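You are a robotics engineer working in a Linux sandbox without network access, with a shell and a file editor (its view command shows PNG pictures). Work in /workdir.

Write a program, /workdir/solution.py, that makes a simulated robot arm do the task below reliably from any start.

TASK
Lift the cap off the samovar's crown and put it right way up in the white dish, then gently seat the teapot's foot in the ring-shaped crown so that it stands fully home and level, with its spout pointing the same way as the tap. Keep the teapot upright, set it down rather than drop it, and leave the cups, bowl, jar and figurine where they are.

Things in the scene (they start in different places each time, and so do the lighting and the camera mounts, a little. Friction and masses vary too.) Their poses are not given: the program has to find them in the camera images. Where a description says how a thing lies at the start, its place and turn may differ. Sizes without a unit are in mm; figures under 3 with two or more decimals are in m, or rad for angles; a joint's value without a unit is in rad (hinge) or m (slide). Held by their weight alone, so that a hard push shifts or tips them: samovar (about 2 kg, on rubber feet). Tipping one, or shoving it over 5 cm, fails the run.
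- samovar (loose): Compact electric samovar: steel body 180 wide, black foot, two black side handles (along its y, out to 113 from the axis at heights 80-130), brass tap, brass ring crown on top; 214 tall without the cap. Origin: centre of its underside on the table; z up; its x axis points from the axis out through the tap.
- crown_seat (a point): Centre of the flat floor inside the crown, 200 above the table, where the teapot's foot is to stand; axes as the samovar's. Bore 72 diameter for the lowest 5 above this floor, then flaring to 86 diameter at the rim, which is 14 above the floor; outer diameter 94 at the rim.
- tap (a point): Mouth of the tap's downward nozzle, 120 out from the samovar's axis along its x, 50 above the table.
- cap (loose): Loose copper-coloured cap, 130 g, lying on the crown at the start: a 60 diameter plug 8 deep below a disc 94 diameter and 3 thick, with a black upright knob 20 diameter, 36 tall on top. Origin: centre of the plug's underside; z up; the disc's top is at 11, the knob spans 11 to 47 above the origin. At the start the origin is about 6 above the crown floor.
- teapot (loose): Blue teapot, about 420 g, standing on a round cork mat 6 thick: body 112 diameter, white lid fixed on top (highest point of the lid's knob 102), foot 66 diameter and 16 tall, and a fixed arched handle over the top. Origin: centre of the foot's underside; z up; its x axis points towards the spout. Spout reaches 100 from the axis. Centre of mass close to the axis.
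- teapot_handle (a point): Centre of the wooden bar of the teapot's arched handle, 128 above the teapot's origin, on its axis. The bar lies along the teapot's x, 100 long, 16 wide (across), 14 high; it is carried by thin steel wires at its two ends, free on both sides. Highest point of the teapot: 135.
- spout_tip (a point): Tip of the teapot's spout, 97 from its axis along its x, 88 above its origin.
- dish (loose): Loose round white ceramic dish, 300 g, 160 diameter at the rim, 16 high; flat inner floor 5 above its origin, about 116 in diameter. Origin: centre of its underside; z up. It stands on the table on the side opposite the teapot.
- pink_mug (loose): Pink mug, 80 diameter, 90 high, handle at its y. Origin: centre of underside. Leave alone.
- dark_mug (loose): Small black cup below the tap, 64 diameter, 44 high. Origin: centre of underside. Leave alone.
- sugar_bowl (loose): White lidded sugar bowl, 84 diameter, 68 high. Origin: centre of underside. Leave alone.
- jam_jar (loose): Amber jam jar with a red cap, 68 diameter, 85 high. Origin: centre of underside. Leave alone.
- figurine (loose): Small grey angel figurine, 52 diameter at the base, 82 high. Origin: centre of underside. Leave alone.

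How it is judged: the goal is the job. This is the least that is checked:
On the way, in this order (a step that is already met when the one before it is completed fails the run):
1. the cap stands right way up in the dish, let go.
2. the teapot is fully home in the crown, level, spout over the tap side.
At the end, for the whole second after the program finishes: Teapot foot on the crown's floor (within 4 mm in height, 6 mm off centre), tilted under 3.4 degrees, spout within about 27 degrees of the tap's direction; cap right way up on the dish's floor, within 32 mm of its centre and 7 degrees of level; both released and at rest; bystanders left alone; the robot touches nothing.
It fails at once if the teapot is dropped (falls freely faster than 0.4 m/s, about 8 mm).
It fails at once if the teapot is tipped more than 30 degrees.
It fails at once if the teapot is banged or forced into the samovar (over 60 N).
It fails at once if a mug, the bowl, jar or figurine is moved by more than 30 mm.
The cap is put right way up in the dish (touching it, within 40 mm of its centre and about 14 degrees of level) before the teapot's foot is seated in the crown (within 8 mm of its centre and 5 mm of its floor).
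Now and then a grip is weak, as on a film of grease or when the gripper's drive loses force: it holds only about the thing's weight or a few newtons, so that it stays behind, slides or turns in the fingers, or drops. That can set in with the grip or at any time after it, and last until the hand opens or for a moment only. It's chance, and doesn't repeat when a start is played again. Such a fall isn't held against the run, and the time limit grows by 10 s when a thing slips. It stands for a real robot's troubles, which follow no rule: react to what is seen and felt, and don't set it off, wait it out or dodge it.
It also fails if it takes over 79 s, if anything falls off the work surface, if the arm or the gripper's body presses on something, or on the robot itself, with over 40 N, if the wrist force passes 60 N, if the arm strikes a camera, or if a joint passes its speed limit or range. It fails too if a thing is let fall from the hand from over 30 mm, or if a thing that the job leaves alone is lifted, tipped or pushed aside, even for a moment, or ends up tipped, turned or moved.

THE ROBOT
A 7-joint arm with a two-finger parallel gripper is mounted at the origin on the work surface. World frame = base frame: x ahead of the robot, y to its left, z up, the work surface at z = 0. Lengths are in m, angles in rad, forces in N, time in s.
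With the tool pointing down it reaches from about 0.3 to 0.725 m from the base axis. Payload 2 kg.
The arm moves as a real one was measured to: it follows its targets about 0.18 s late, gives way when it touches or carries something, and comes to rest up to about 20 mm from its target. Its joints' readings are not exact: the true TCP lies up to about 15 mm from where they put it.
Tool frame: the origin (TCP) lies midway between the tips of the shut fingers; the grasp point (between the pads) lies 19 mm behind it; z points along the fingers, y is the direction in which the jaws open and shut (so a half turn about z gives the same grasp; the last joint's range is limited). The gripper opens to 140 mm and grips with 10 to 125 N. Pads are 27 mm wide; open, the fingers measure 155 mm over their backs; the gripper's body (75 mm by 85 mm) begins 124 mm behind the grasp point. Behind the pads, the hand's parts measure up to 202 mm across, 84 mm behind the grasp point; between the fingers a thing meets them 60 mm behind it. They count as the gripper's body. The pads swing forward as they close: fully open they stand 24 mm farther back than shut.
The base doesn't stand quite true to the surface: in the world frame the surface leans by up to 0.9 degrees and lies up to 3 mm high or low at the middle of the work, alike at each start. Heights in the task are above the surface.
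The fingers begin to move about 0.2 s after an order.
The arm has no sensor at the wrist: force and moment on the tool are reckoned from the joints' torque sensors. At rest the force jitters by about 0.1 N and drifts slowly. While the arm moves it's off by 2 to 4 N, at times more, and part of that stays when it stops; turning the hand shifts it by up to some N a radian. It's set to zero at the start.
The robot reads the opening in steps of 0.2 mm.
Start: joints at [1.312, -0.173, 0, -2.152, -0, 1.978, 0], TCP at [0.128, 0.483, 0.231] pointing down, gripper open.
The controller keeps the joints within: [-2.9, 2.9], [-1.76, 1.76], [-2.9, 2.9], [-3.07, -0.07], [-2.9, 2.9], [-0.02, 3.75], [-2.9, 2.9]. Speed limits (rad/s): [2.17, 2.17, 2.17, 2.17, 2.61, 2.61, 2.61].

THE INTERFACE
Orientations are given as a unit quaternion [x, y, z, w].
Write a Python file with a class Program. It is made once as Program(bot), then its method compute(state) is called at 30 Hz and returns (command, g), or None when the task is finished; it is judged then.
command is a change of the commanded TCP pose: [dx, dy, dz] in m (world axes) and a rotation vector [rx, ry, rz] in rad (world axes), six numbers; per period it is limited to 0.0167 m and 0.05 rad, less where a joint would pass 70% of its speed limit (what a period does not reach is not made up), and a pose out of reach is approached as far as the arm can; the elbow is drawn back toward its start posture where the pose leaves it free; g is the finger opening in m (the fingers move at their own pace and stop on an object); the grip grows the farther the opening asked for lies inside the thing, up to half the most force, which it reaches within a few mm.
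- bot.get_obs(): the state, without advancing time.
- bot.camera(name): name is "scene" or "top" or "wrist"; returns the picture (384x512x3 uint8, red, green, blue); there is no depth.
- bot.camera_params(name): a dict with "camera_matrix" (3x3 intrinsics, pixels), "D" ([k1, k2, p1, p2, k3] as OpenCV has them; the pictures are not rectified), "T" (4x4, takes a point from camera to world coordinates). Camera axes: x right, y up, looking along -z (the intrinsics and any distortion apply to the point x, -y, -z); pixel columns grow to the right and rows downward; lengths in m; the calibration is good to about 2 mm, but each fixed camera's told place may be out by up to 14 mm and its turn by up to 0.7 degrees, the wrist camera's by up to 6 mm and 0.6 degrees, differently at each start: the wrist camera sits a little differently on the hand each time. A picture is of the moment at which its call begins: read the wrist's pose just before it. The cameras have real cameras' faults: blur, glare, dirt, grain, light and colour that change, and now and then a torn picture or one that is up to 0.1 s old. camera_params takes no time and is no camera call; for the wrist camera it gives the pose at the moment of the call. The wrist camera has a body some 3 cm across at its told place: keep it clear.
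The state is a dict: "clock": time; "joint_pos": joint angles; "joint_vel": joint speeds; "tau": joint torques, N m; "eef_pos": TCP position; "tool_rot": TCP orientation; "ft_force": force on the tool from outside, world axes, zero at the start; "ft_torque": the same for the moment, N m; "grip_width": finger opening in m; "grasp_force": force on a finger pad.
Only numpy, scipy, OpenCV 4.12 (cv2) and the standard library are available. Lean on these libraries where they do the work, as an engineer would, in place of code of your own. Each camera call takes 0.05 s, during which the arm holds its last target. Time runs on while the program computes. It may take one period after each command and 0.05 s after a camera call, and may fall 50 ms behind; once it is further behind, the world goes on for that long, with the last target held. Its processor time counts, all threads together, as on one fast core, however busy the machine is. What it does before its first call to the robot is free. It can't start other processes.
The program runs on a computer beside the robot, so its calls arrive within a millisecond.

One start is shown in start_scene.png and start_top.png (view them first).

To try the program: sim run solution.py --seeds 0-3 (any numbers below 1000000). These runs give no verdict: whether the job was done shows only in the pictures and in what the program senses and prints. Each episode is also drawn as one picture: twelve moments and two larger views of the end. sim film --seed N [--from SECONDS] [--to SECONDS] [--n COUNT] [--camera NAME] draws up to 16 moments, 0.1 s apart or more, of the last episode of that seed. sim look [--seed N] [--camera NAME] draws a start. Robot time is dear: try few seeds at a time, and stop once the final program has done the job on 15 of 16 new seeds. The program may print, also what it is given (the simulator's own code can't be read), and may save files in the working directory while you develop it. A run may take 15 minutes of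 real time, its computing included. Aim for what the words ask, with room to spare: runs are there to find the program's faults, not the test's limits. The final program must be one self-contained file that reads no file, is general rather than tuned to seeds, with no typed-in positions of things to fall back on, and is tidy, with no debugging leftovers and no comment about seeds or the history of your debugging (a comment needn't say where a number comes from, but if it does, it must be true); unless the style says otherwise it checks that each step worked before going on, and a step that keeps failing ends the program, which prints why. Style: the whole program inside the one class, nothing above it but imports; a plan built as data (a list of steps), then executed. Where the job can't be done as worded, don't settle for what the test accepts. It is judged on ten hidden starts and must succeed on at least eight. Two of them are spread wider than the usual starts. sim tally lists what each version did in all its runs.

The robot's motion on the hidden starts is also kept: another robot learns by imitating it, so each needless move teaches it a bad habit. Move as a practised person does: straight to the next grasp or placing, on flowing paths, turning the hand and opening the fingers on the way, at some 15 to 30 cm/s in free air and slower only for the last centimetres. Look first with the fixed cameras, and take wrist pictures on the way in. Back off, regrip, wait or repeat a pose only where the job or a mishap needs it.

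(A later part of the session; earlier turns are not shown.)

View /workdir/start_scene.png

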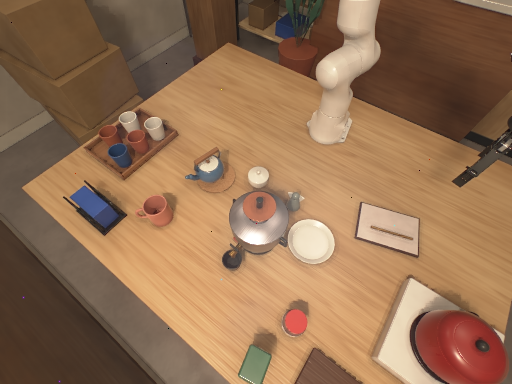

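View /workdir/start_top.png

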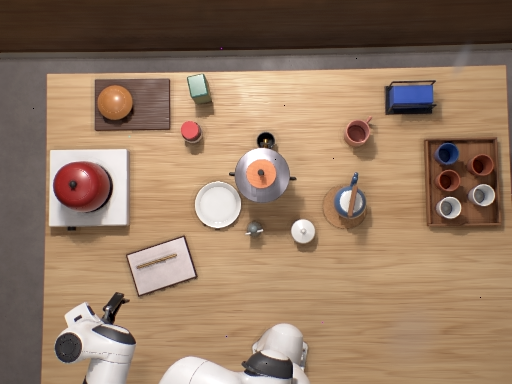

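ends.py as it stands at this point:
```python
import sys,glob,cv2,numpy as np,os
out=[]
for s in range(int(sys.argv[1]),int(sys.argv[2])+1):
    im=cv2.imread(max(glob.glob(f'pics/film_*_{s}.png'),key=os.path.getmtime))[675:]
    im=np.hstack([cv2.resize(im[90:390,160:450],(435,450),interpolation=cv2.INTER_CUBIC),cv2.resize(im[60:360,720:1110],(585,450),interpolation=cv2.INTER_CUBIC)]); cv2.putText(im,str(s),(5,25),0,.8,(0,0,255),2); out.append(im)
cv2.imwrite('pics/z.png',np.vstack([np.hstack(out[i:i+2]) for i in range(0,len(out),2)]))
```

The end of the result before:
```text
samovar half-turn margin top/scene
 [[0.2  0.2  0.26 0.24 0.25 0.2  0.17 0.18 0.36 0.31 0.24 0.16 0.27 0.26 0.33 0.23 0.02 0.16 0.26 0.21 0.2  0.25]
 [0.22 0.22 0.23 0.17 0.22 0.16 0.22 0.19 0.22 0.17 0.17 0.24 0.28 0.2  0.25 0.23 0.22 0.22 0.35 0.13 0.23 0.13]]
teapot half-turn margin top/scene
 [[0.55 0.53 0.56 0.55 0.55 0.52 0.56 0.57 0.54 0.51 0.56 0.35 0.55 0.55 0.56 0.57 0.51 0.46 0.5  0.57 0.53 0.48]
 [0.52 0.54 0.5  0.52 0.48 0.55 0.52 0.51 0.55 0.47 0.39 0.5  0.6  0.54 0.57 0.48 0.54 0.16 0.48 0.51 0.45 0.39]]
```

```bash
cd /workdir; (cat solution.py; cat <<'E'

Base = Program
class Program(Base):
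    faked = 0
    def compute(s, st):
        if s.held == 'teapot' and s.ref[2] - s.grasped_at[2] > .002 and not s.faked:
            s.faked = 1; st = dict(st, grasp_force=15.)
        return Base.compute(s, st)
E
) > dev.py; sim run dev.py --seeds 105-106 | grep -v -e printed: -e drawn -e peaks; python3 ends.py 105 106
```

View /workdir/pics/z.png

```text
seed 105: ran (25.52 s, 0.19 s of it while the program computed)
    15.3 s, place: the grip on the teapot was weak, so it was set back
    Done: the cap is in the dish and the teapot is seated in the crown.
seed 106: ran (26.04 s, 0.21 s of it while the program computed)
    16.2 s, place: the grip on the teapot was weak, so it was set back
    Done: the cap is in the dish and the teapot is seated in the crown.
2 run
```

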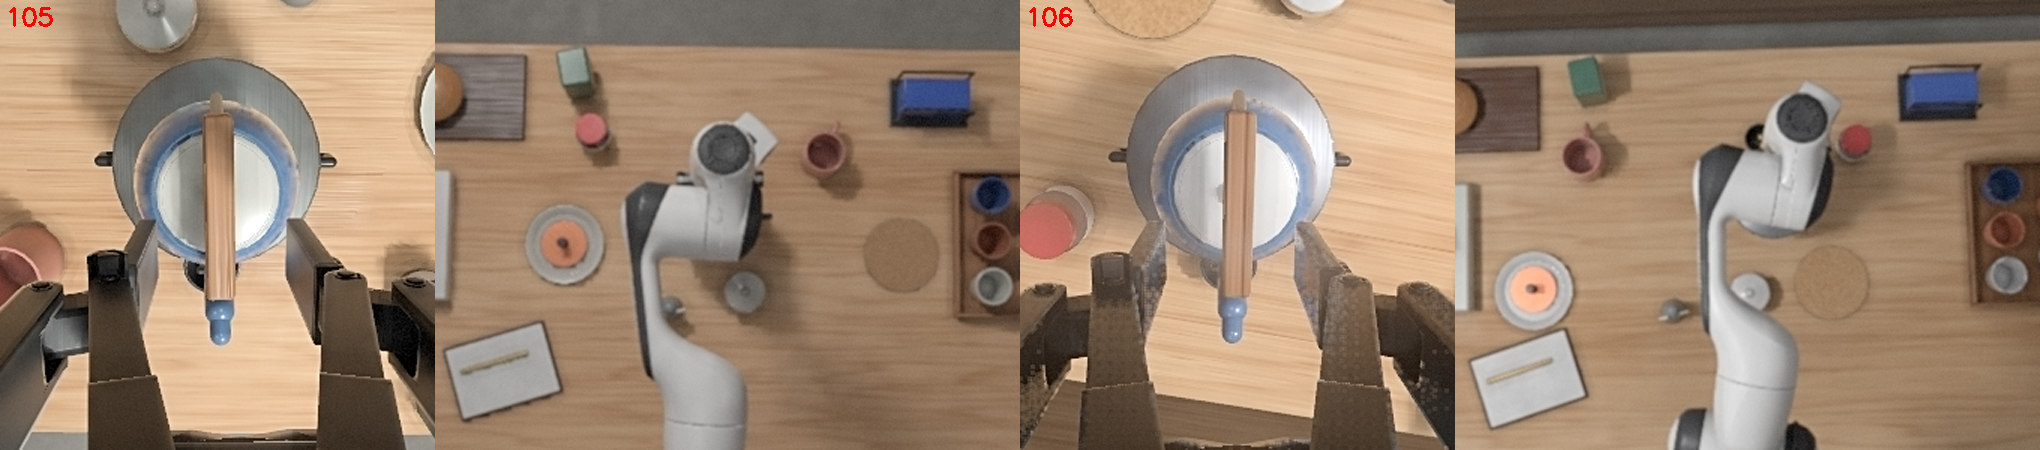

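```bash
cd /workdir; md5sum solution.py; sim run solution.py --seeds 200-207 | sed 's/(forces smoothed.*limit)//' | grep -v -e printed: -e drawn; python3 ends.py 200 207
```

View /workdir/pics/z.png

```text
17b9cc2941ebc05ddee7f86c011f6606  solution.py
seed 200: ran (19.9 s, 0.2 s of it while the program computed)
  peaks : {'wrist_N': 6.22, 'joint_speed': 0.28}
    Done: the cap is in the dish and the teapot is seated in the crown.
seed 201: ran (21.38 s, 0.18 s of it while the program computed)
  peaks : {'wrist_N': 6.82, 'joint_speed': 0.43}
    Done: the cap is in the dish and the teapot is seated in the crown.
seed 202: ran (19.97 s, 0.23 s of it while the program computed)
  peaks : {'wrist_N': 6.83, 'joint_speed': 0.32}
    Done: the cap is in the dish and the teapot is seated in the crown.
seed 203: ran (19.44 s, 0.19 s of it while the program computed)
  peaks : {'wrist_N': 5.65, 'joint_speed': 0.56}
    Done: the cap is in the dish and the teapot is seated in the crown.
seed 204: ran (20.97 s, 0.21 s of it while the program computed)
  peaks : {'wrist_N': 6.42, 'joint_speed': 0.47}
    Done: the cap is in the dish and the teapot is seated in the crown.
seed 205: ran (24.91 s, 0.23 s of it while the program computed)
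  peaks : {'wrist_N': 6.16, 'joint_speed': 0.42}
    14.8 s, place: the grip on the teapot was weak, so it was set back
    Done: the cap is in the dish and the teapot is seated in the crown.
seed 206: ran (20.44 s, 0.21 s of it while the program computed)
  peaks : {'wrist_N': 5.81, 'joint_speed': 0.37}
    Done: the cap is in the dish and the teapot is seated in the crown.
seed 207: ran (24.71 s, 0.21 s of it while the program computed)
  peaks : {'wrist_N': 6.33, 'joint_speed': 0.42}
    5.6 s, place: the grip on the cap was weak, so it was set back
    Done: the cap is in the dish and the teapot is seated in the crown.
8 run
```

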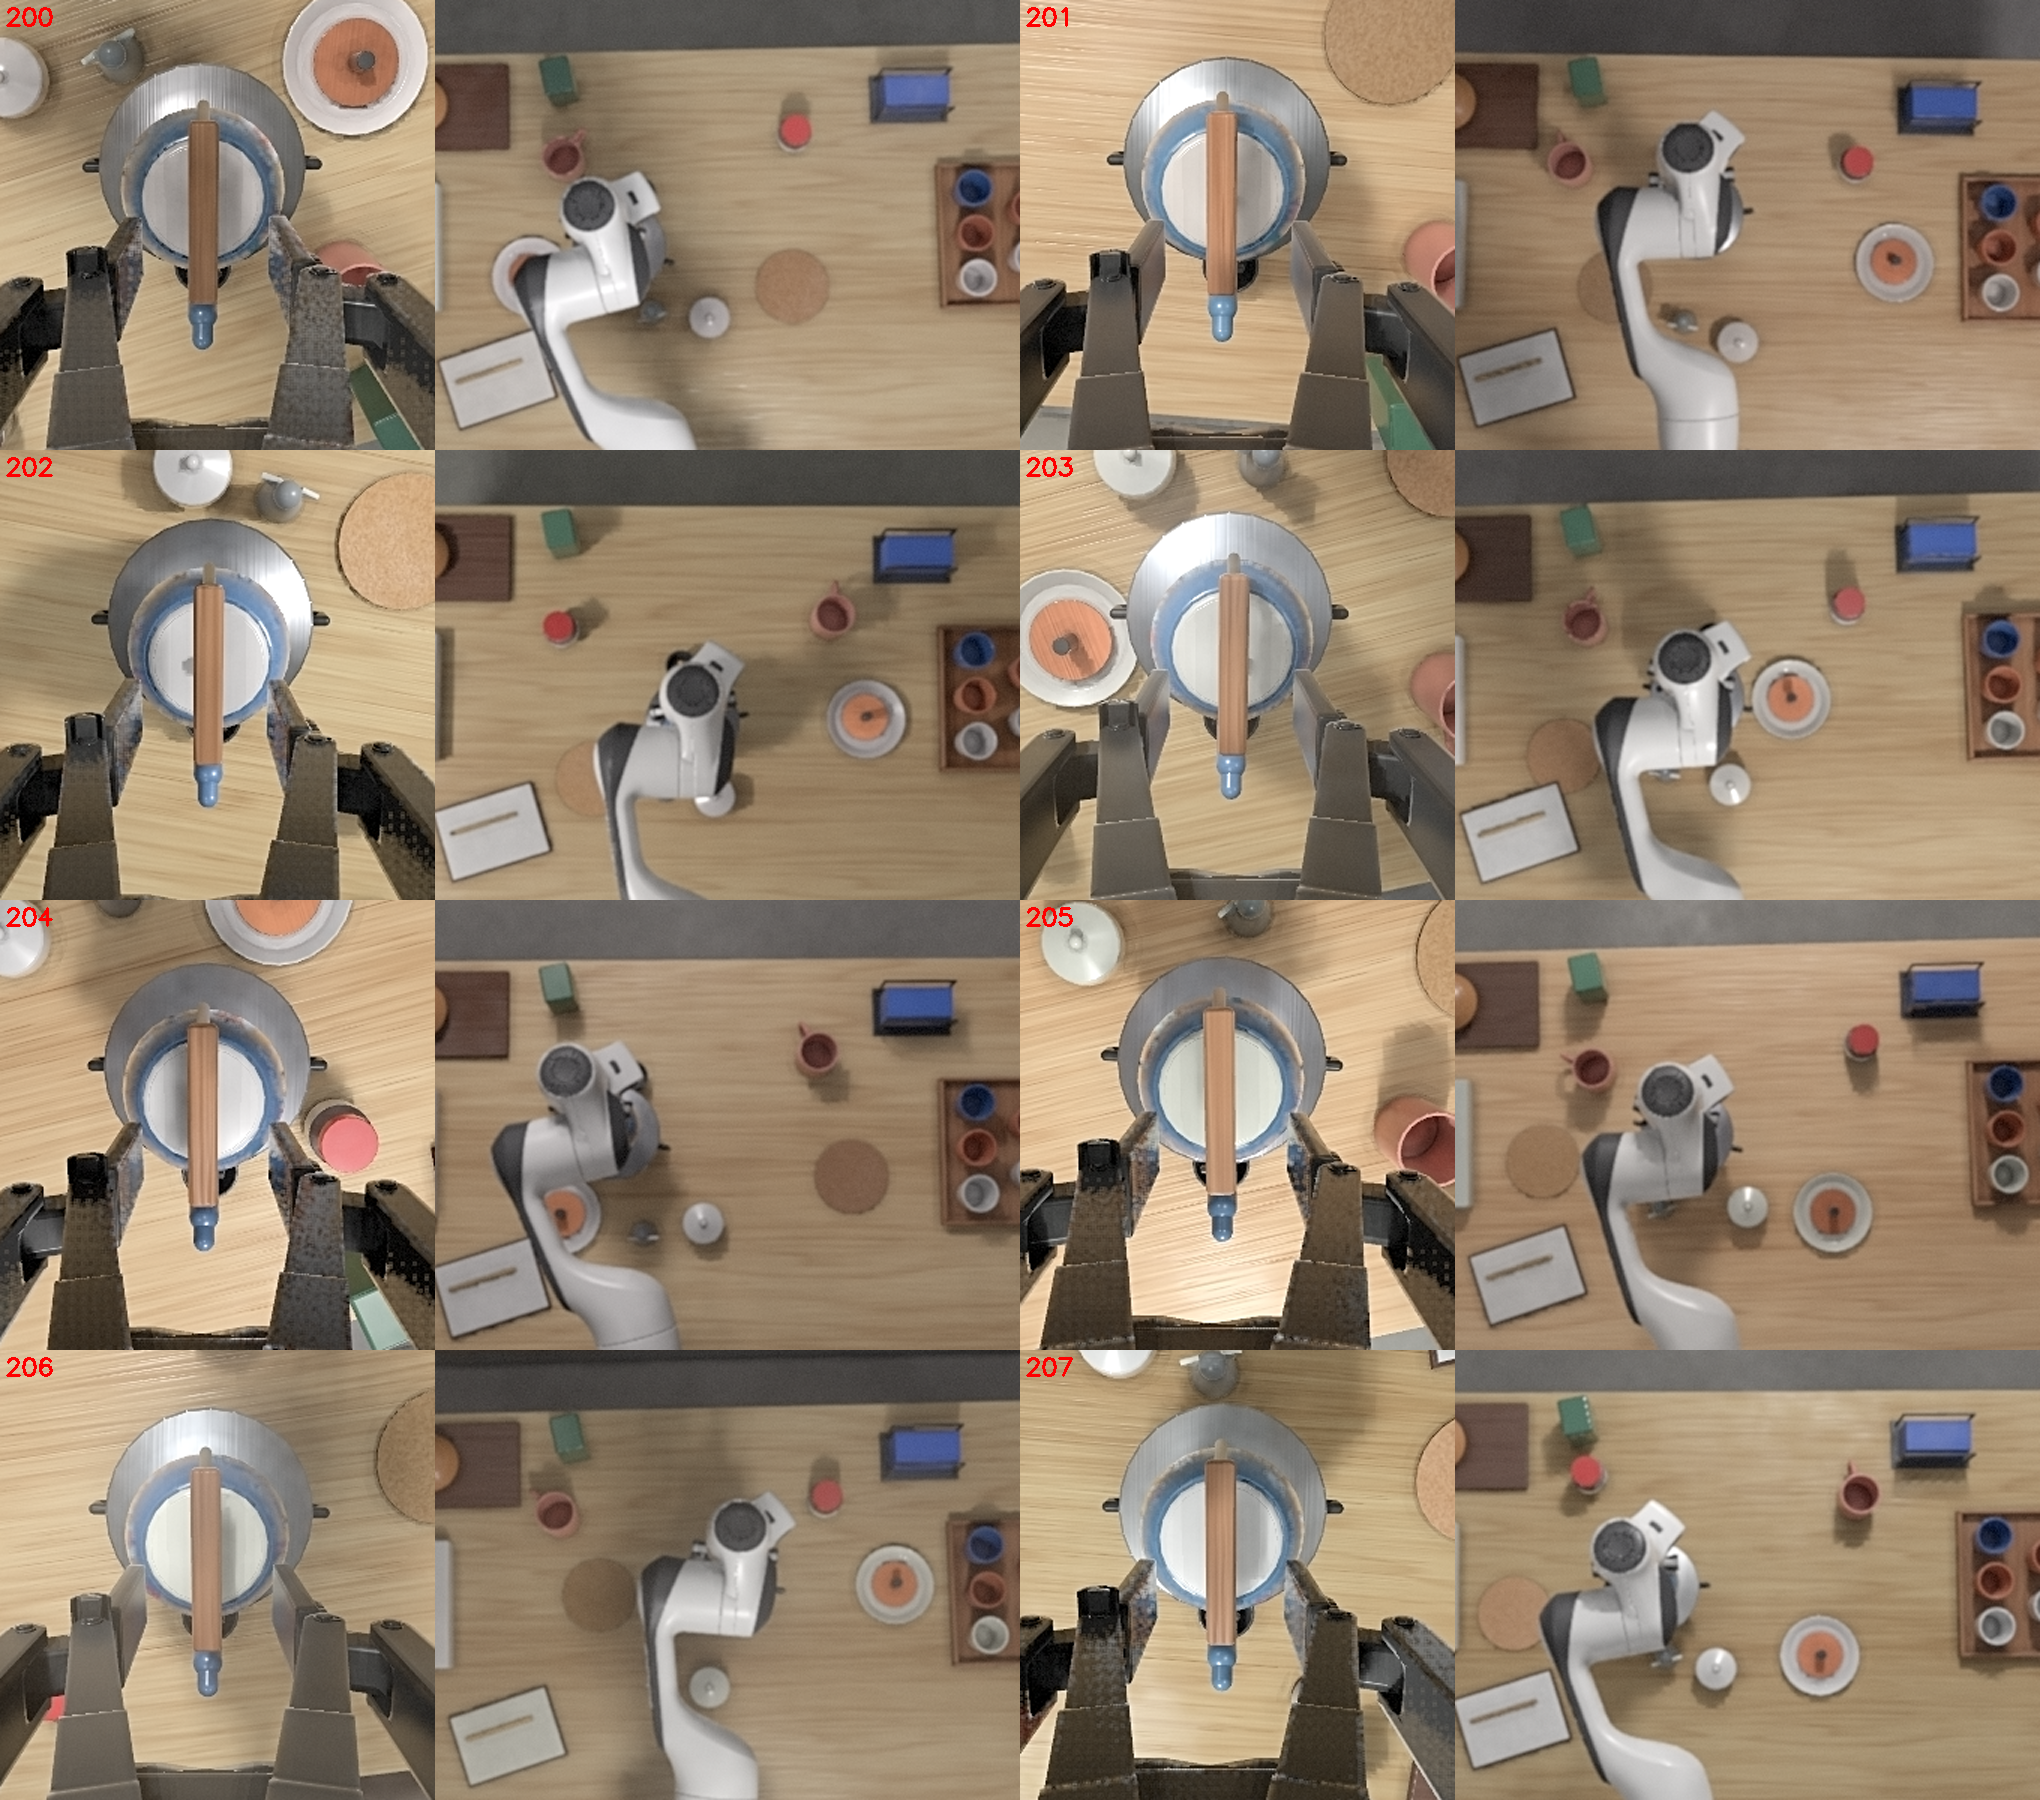

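```bash
cd /workdir; md5sum solution.py; sim run solution.py --seeds 208-215 | sed 's/(forces smoothed.*limit)//' | grep -v -e printed: -e drawn; python3 ends.py 208 215
```

View /workdir/pics/z.png

```text
17b9cc2941ebc05ddee7f86c011f6606  solution.py
seed 208: ran (19.64 s, 0.19 s of it while the program computed)
  peaks : {'wrist_N': 5.51, 'joint_speed': 0.31}
    Done: the cap is in the dish and the teapot is seated in the crown.
seed 209: ran (20.67 s, 0.17 s of it while the program computed)
  peaks : {'wrist_N': 6.59, 'joint_speed': 0.32}
    Done: the cap is in the dish and the teapot is seated in the crown.
seed 210: ran (20.4 s, 0.2 s of it while the program computed)
  peaks : {'wrist_N': 6.92, 'joint_speed': 0.39}
    Done: the cap is in the dish and the teapot is seated in the crown.
seed 211: ran (20.44 s, 0.19 s of it while the program computed)
  peaks : {'wrist_N': 6.37, 'joint_speed': 0.29}
    Done: the cap is in the dish and the teapot is seated in the crown.
seed 212: ran (20.45 s, 0.17 s of it while the program computed)
  peaks : {'wrist_N': 5.83, 'joint_speed': 0.35}
    Done: the cap is in the dish and the teapot is seated in the crown.
seed 213: ran (21.57 s, 0.23 s of it while the program computed)
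  peaks : {'wrist_N': 5.73, 'joint_speed': 0.41}
    Done: the cap is in the dish and the teapot is seated in the crown.
seed 214: ran (19.83 s, 0.22 s of it while the program computed)
  peaks : {'wrist_N': 5.88, 'joint_speed': 0.28}
    Done: the cap is in the dish and the teapot is seated in the crown.
seed 215: ran (20.67 s, 0.19 s of it while the program computed)
  peaks : {'wrist_N': 5.61, 'joint_speed': 0.41}
    Done: the cap is in the dish and the teapot is seated in the crown.
8 run
```

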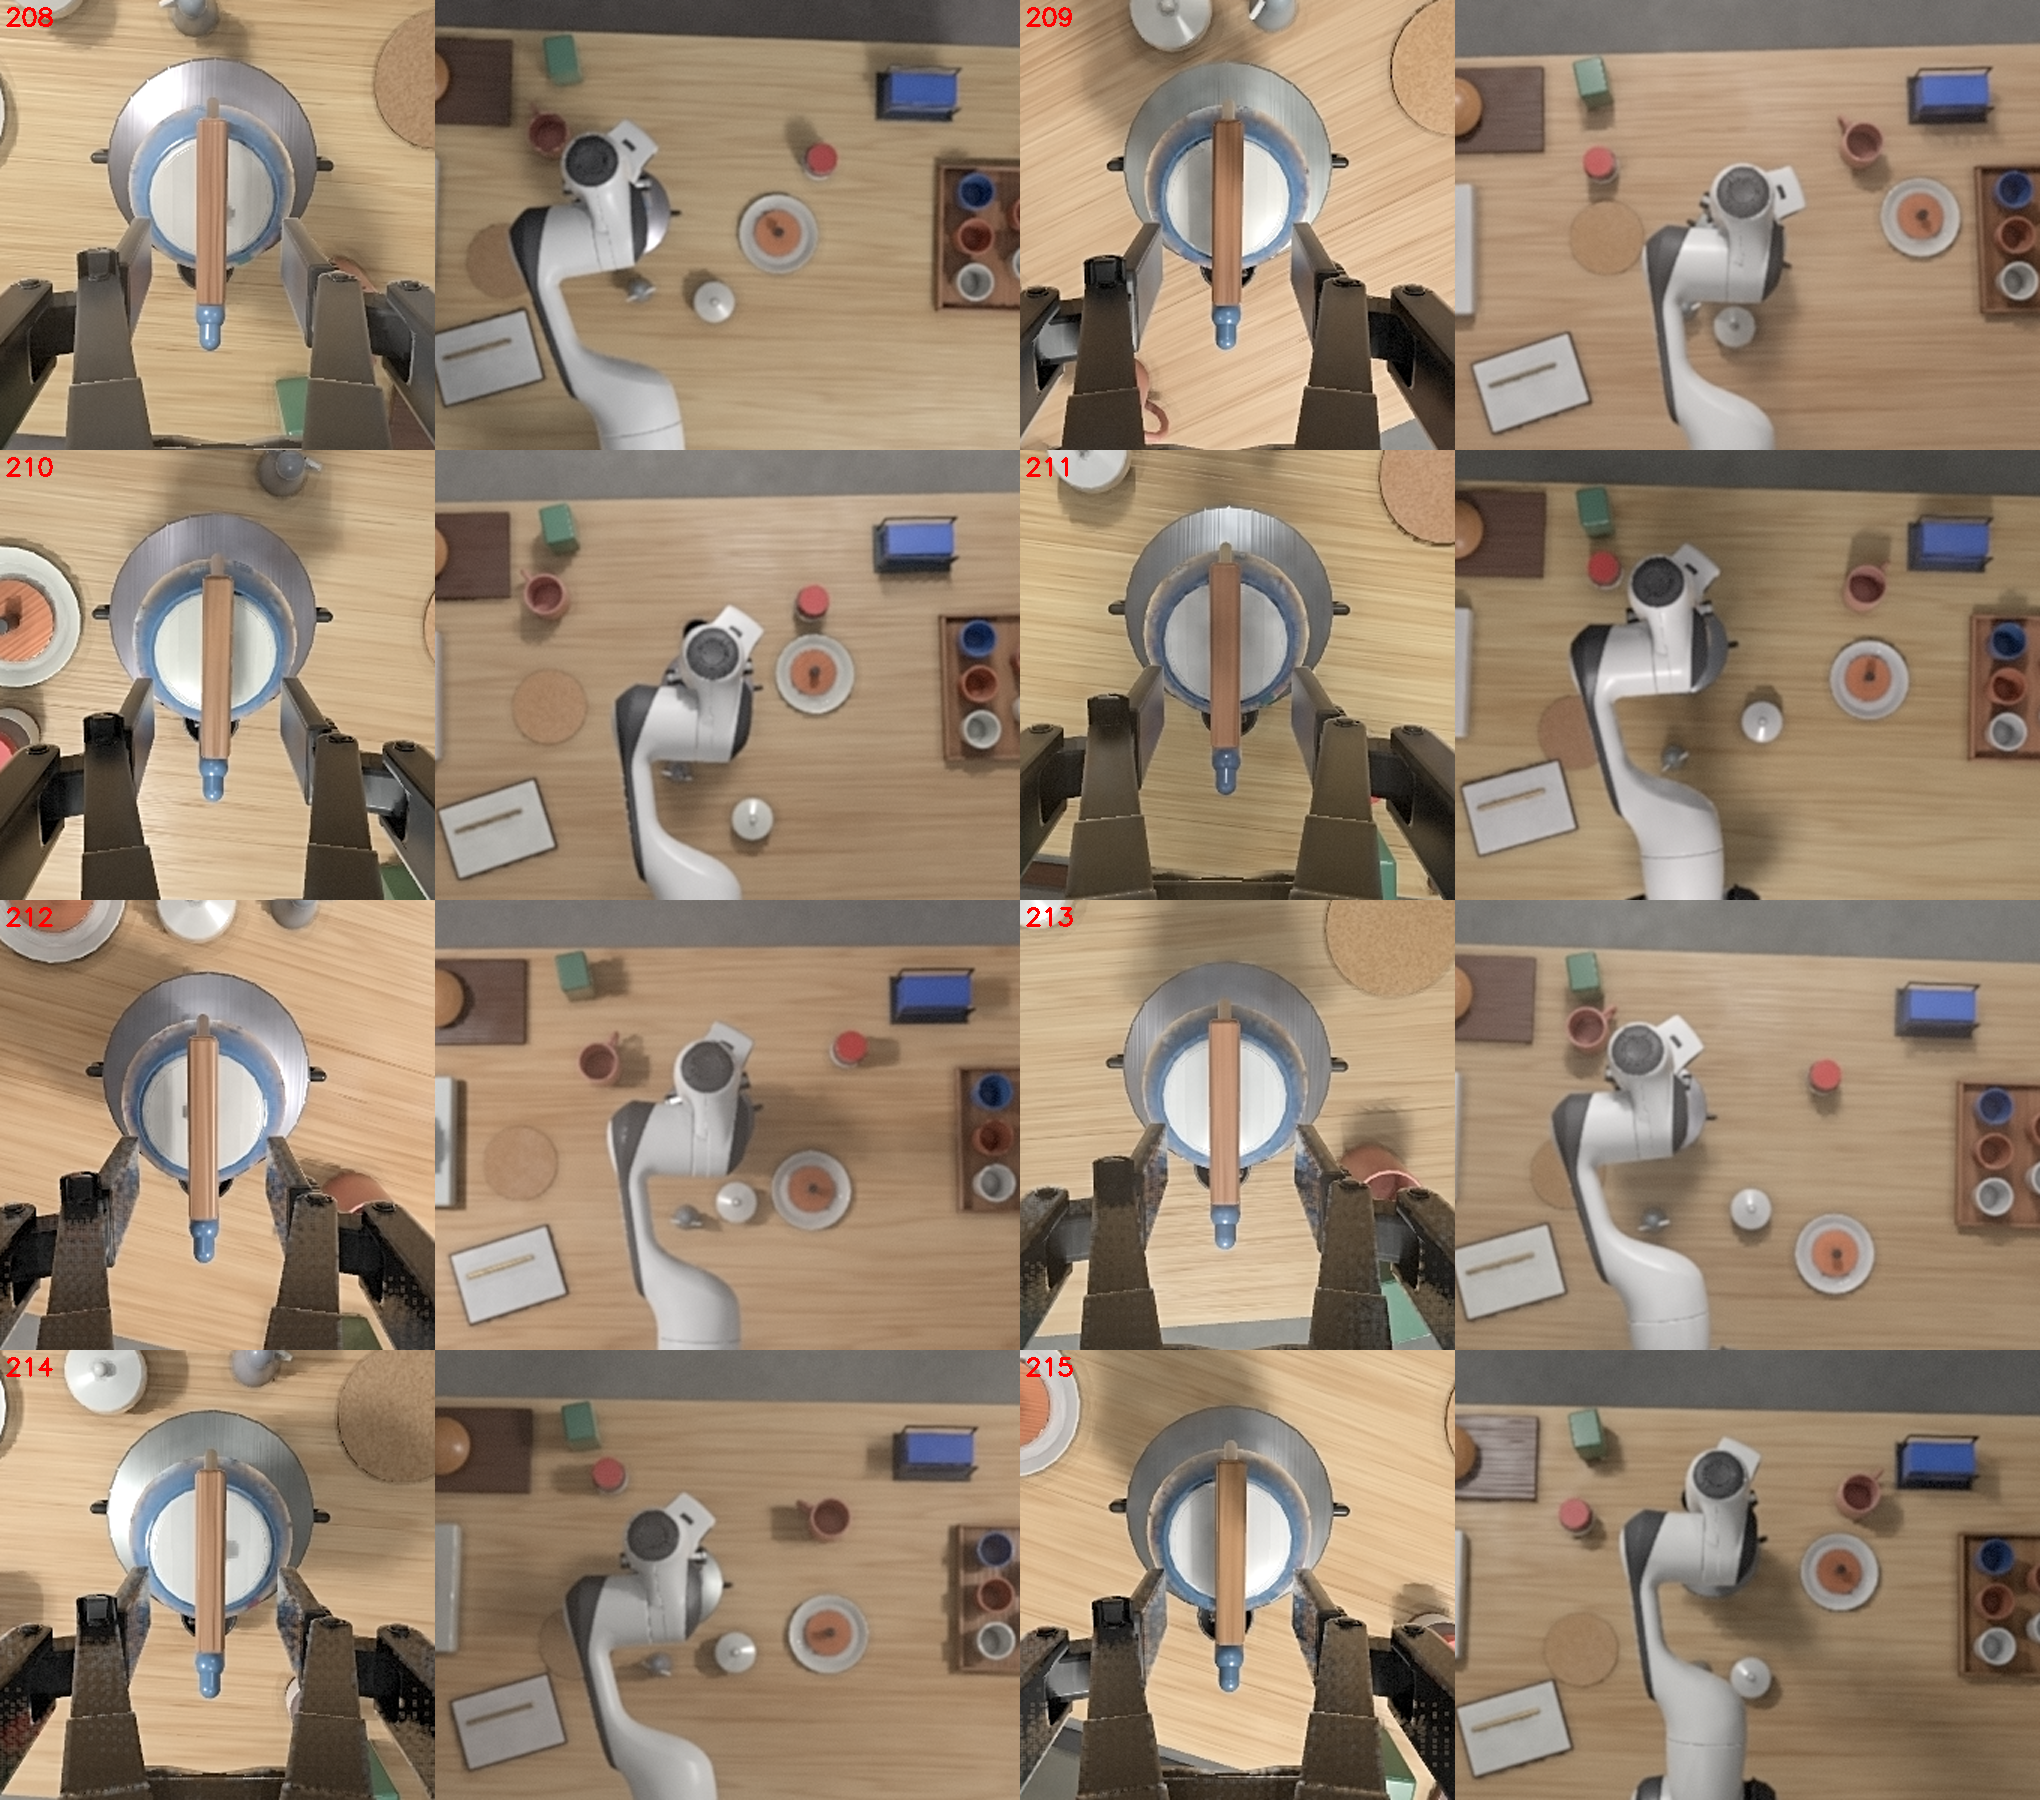

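```bash
cd /workdir; sim tally | cut -c1-200 | tail -30; cp $(ls -t pics/film_*_203.png | head -1) pics/z.png; grep -nE "seed|debug|open\(|pickle|TODO" solution.py; python3 -c "
import ast;print([type(n).__name__ for n in ast.parse(open('solution.py').read()).body])"; wc -l solution.py; md5sum solution.py
```

View /workdir/pics/z.png

```text
versions 1-4: 15 runs
version 5, dev.py: 4 runs, on seeds 0-3; peak wrist force 6 N, highest fall 0 mm, largest shift of a thing to be left alone 0 mm
version 6, dev.py: 6 runs, on seeds 4-9; peak wrist force 7 N, highest fall 0 mm, largest shift of a thing to be left alone 0 mm
version 7, dev.py: 1 runs, on seeds 11; peak wrist force 14 N, highest fall 14 mm, largest shift of a thing to be left alone 0 mm
version 8, dev.py: 1 runs, on seeds 1; peak wrist force 5 N, highest fall 215 mm, largest shift of a thing to be left alone 0 mm
version 9, dev.py: 1 runs, on seeds 11; peak wrist force 17 N, highest fall 38 mm, largest shift of a thing to be left alone 0 mm
version 10, dev.py: 1 runs, on seeds 8; peak wrist force 11 N, highest fall 183 mm, largest shift of a thing to be left alone 0 mm
version 11, dev.py: 6 runs, on seeds 20-25; peak wrist force 7 N, highest fall 0 mm, largest shift of a thing to be left alone 0 mm
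version 12, dev.py: 2 runs, on seeds 8-9; peak wrist force 6 N, highest fall 0 mm, largest shift of a thing to be left alone 0 mm
version 13, dev.py: 4 runs, on seeds 26-29; peak wrist force 7 N, highest fall 0 mm, largest shift of a thing to be left alone 0 mm
version 14, solution.py: 8 runs, on seeds 100-107; peak wrist force 7 N, highest fall 0 mm, largest shift of a thing to be left alone 0 mm
version 15, dev.py: 2 runs, on seeds 105-106; peak wrist force 6 N, highest fall 0 mm, largest shift of a thing to be left alone 0 mm
version 16, solution.py as it stands: 16 runs, on seeds 200-215; peak wrist force 7 N, highest fall 0 mm, largest shift of a thing to be left alone 0 mm
['Import', 'Import', 'ImportFrom', 'ImportFrom', 'ClassDef']
769 solution.py
17b9cc2941ebc05ddee7f86c011f6606  solution.py
```

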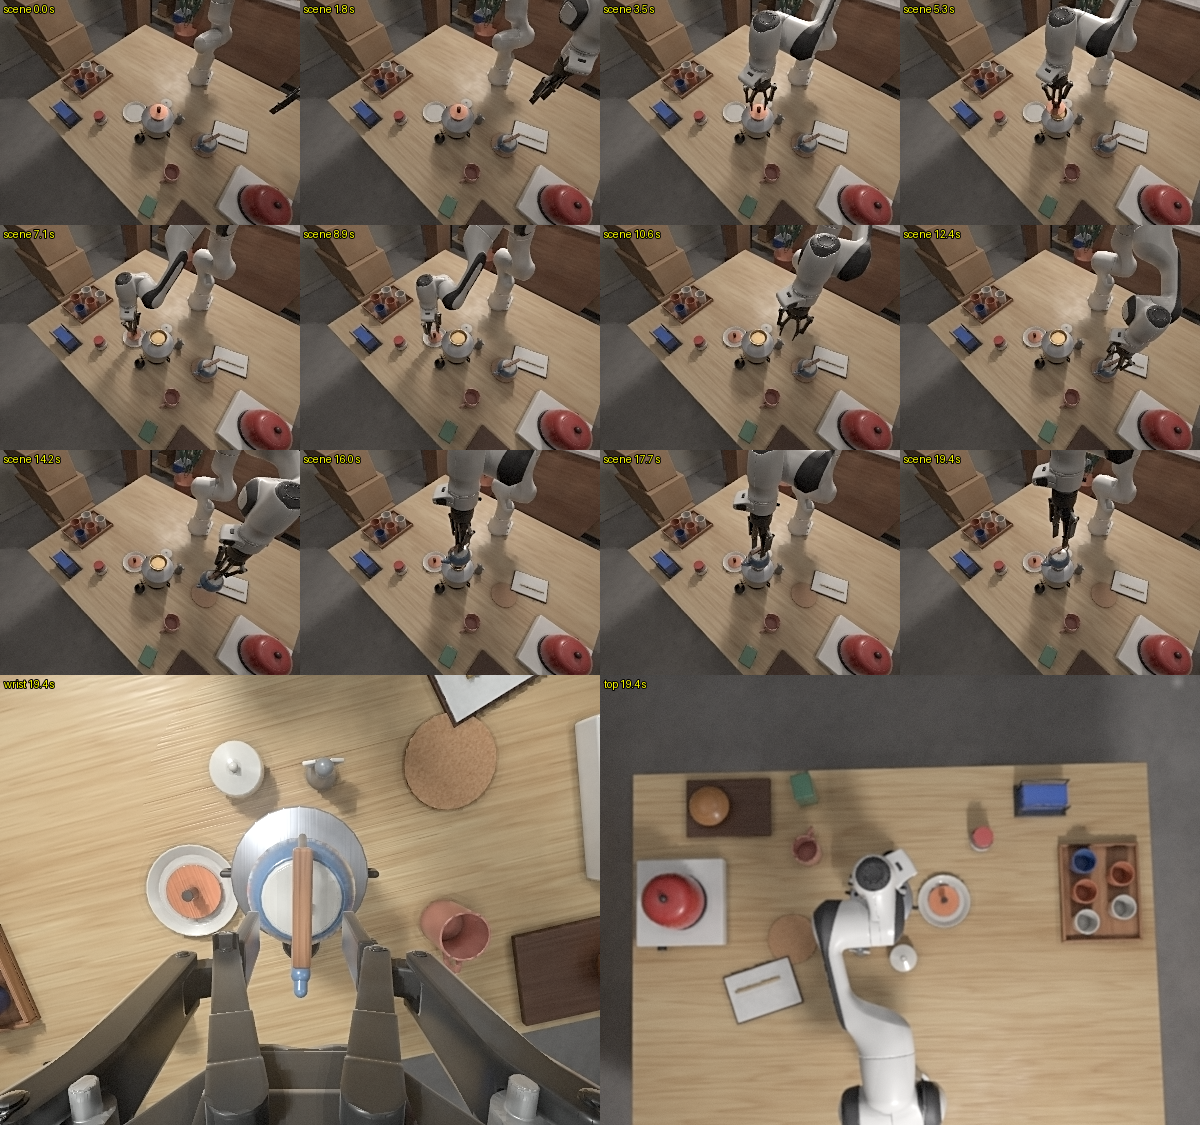

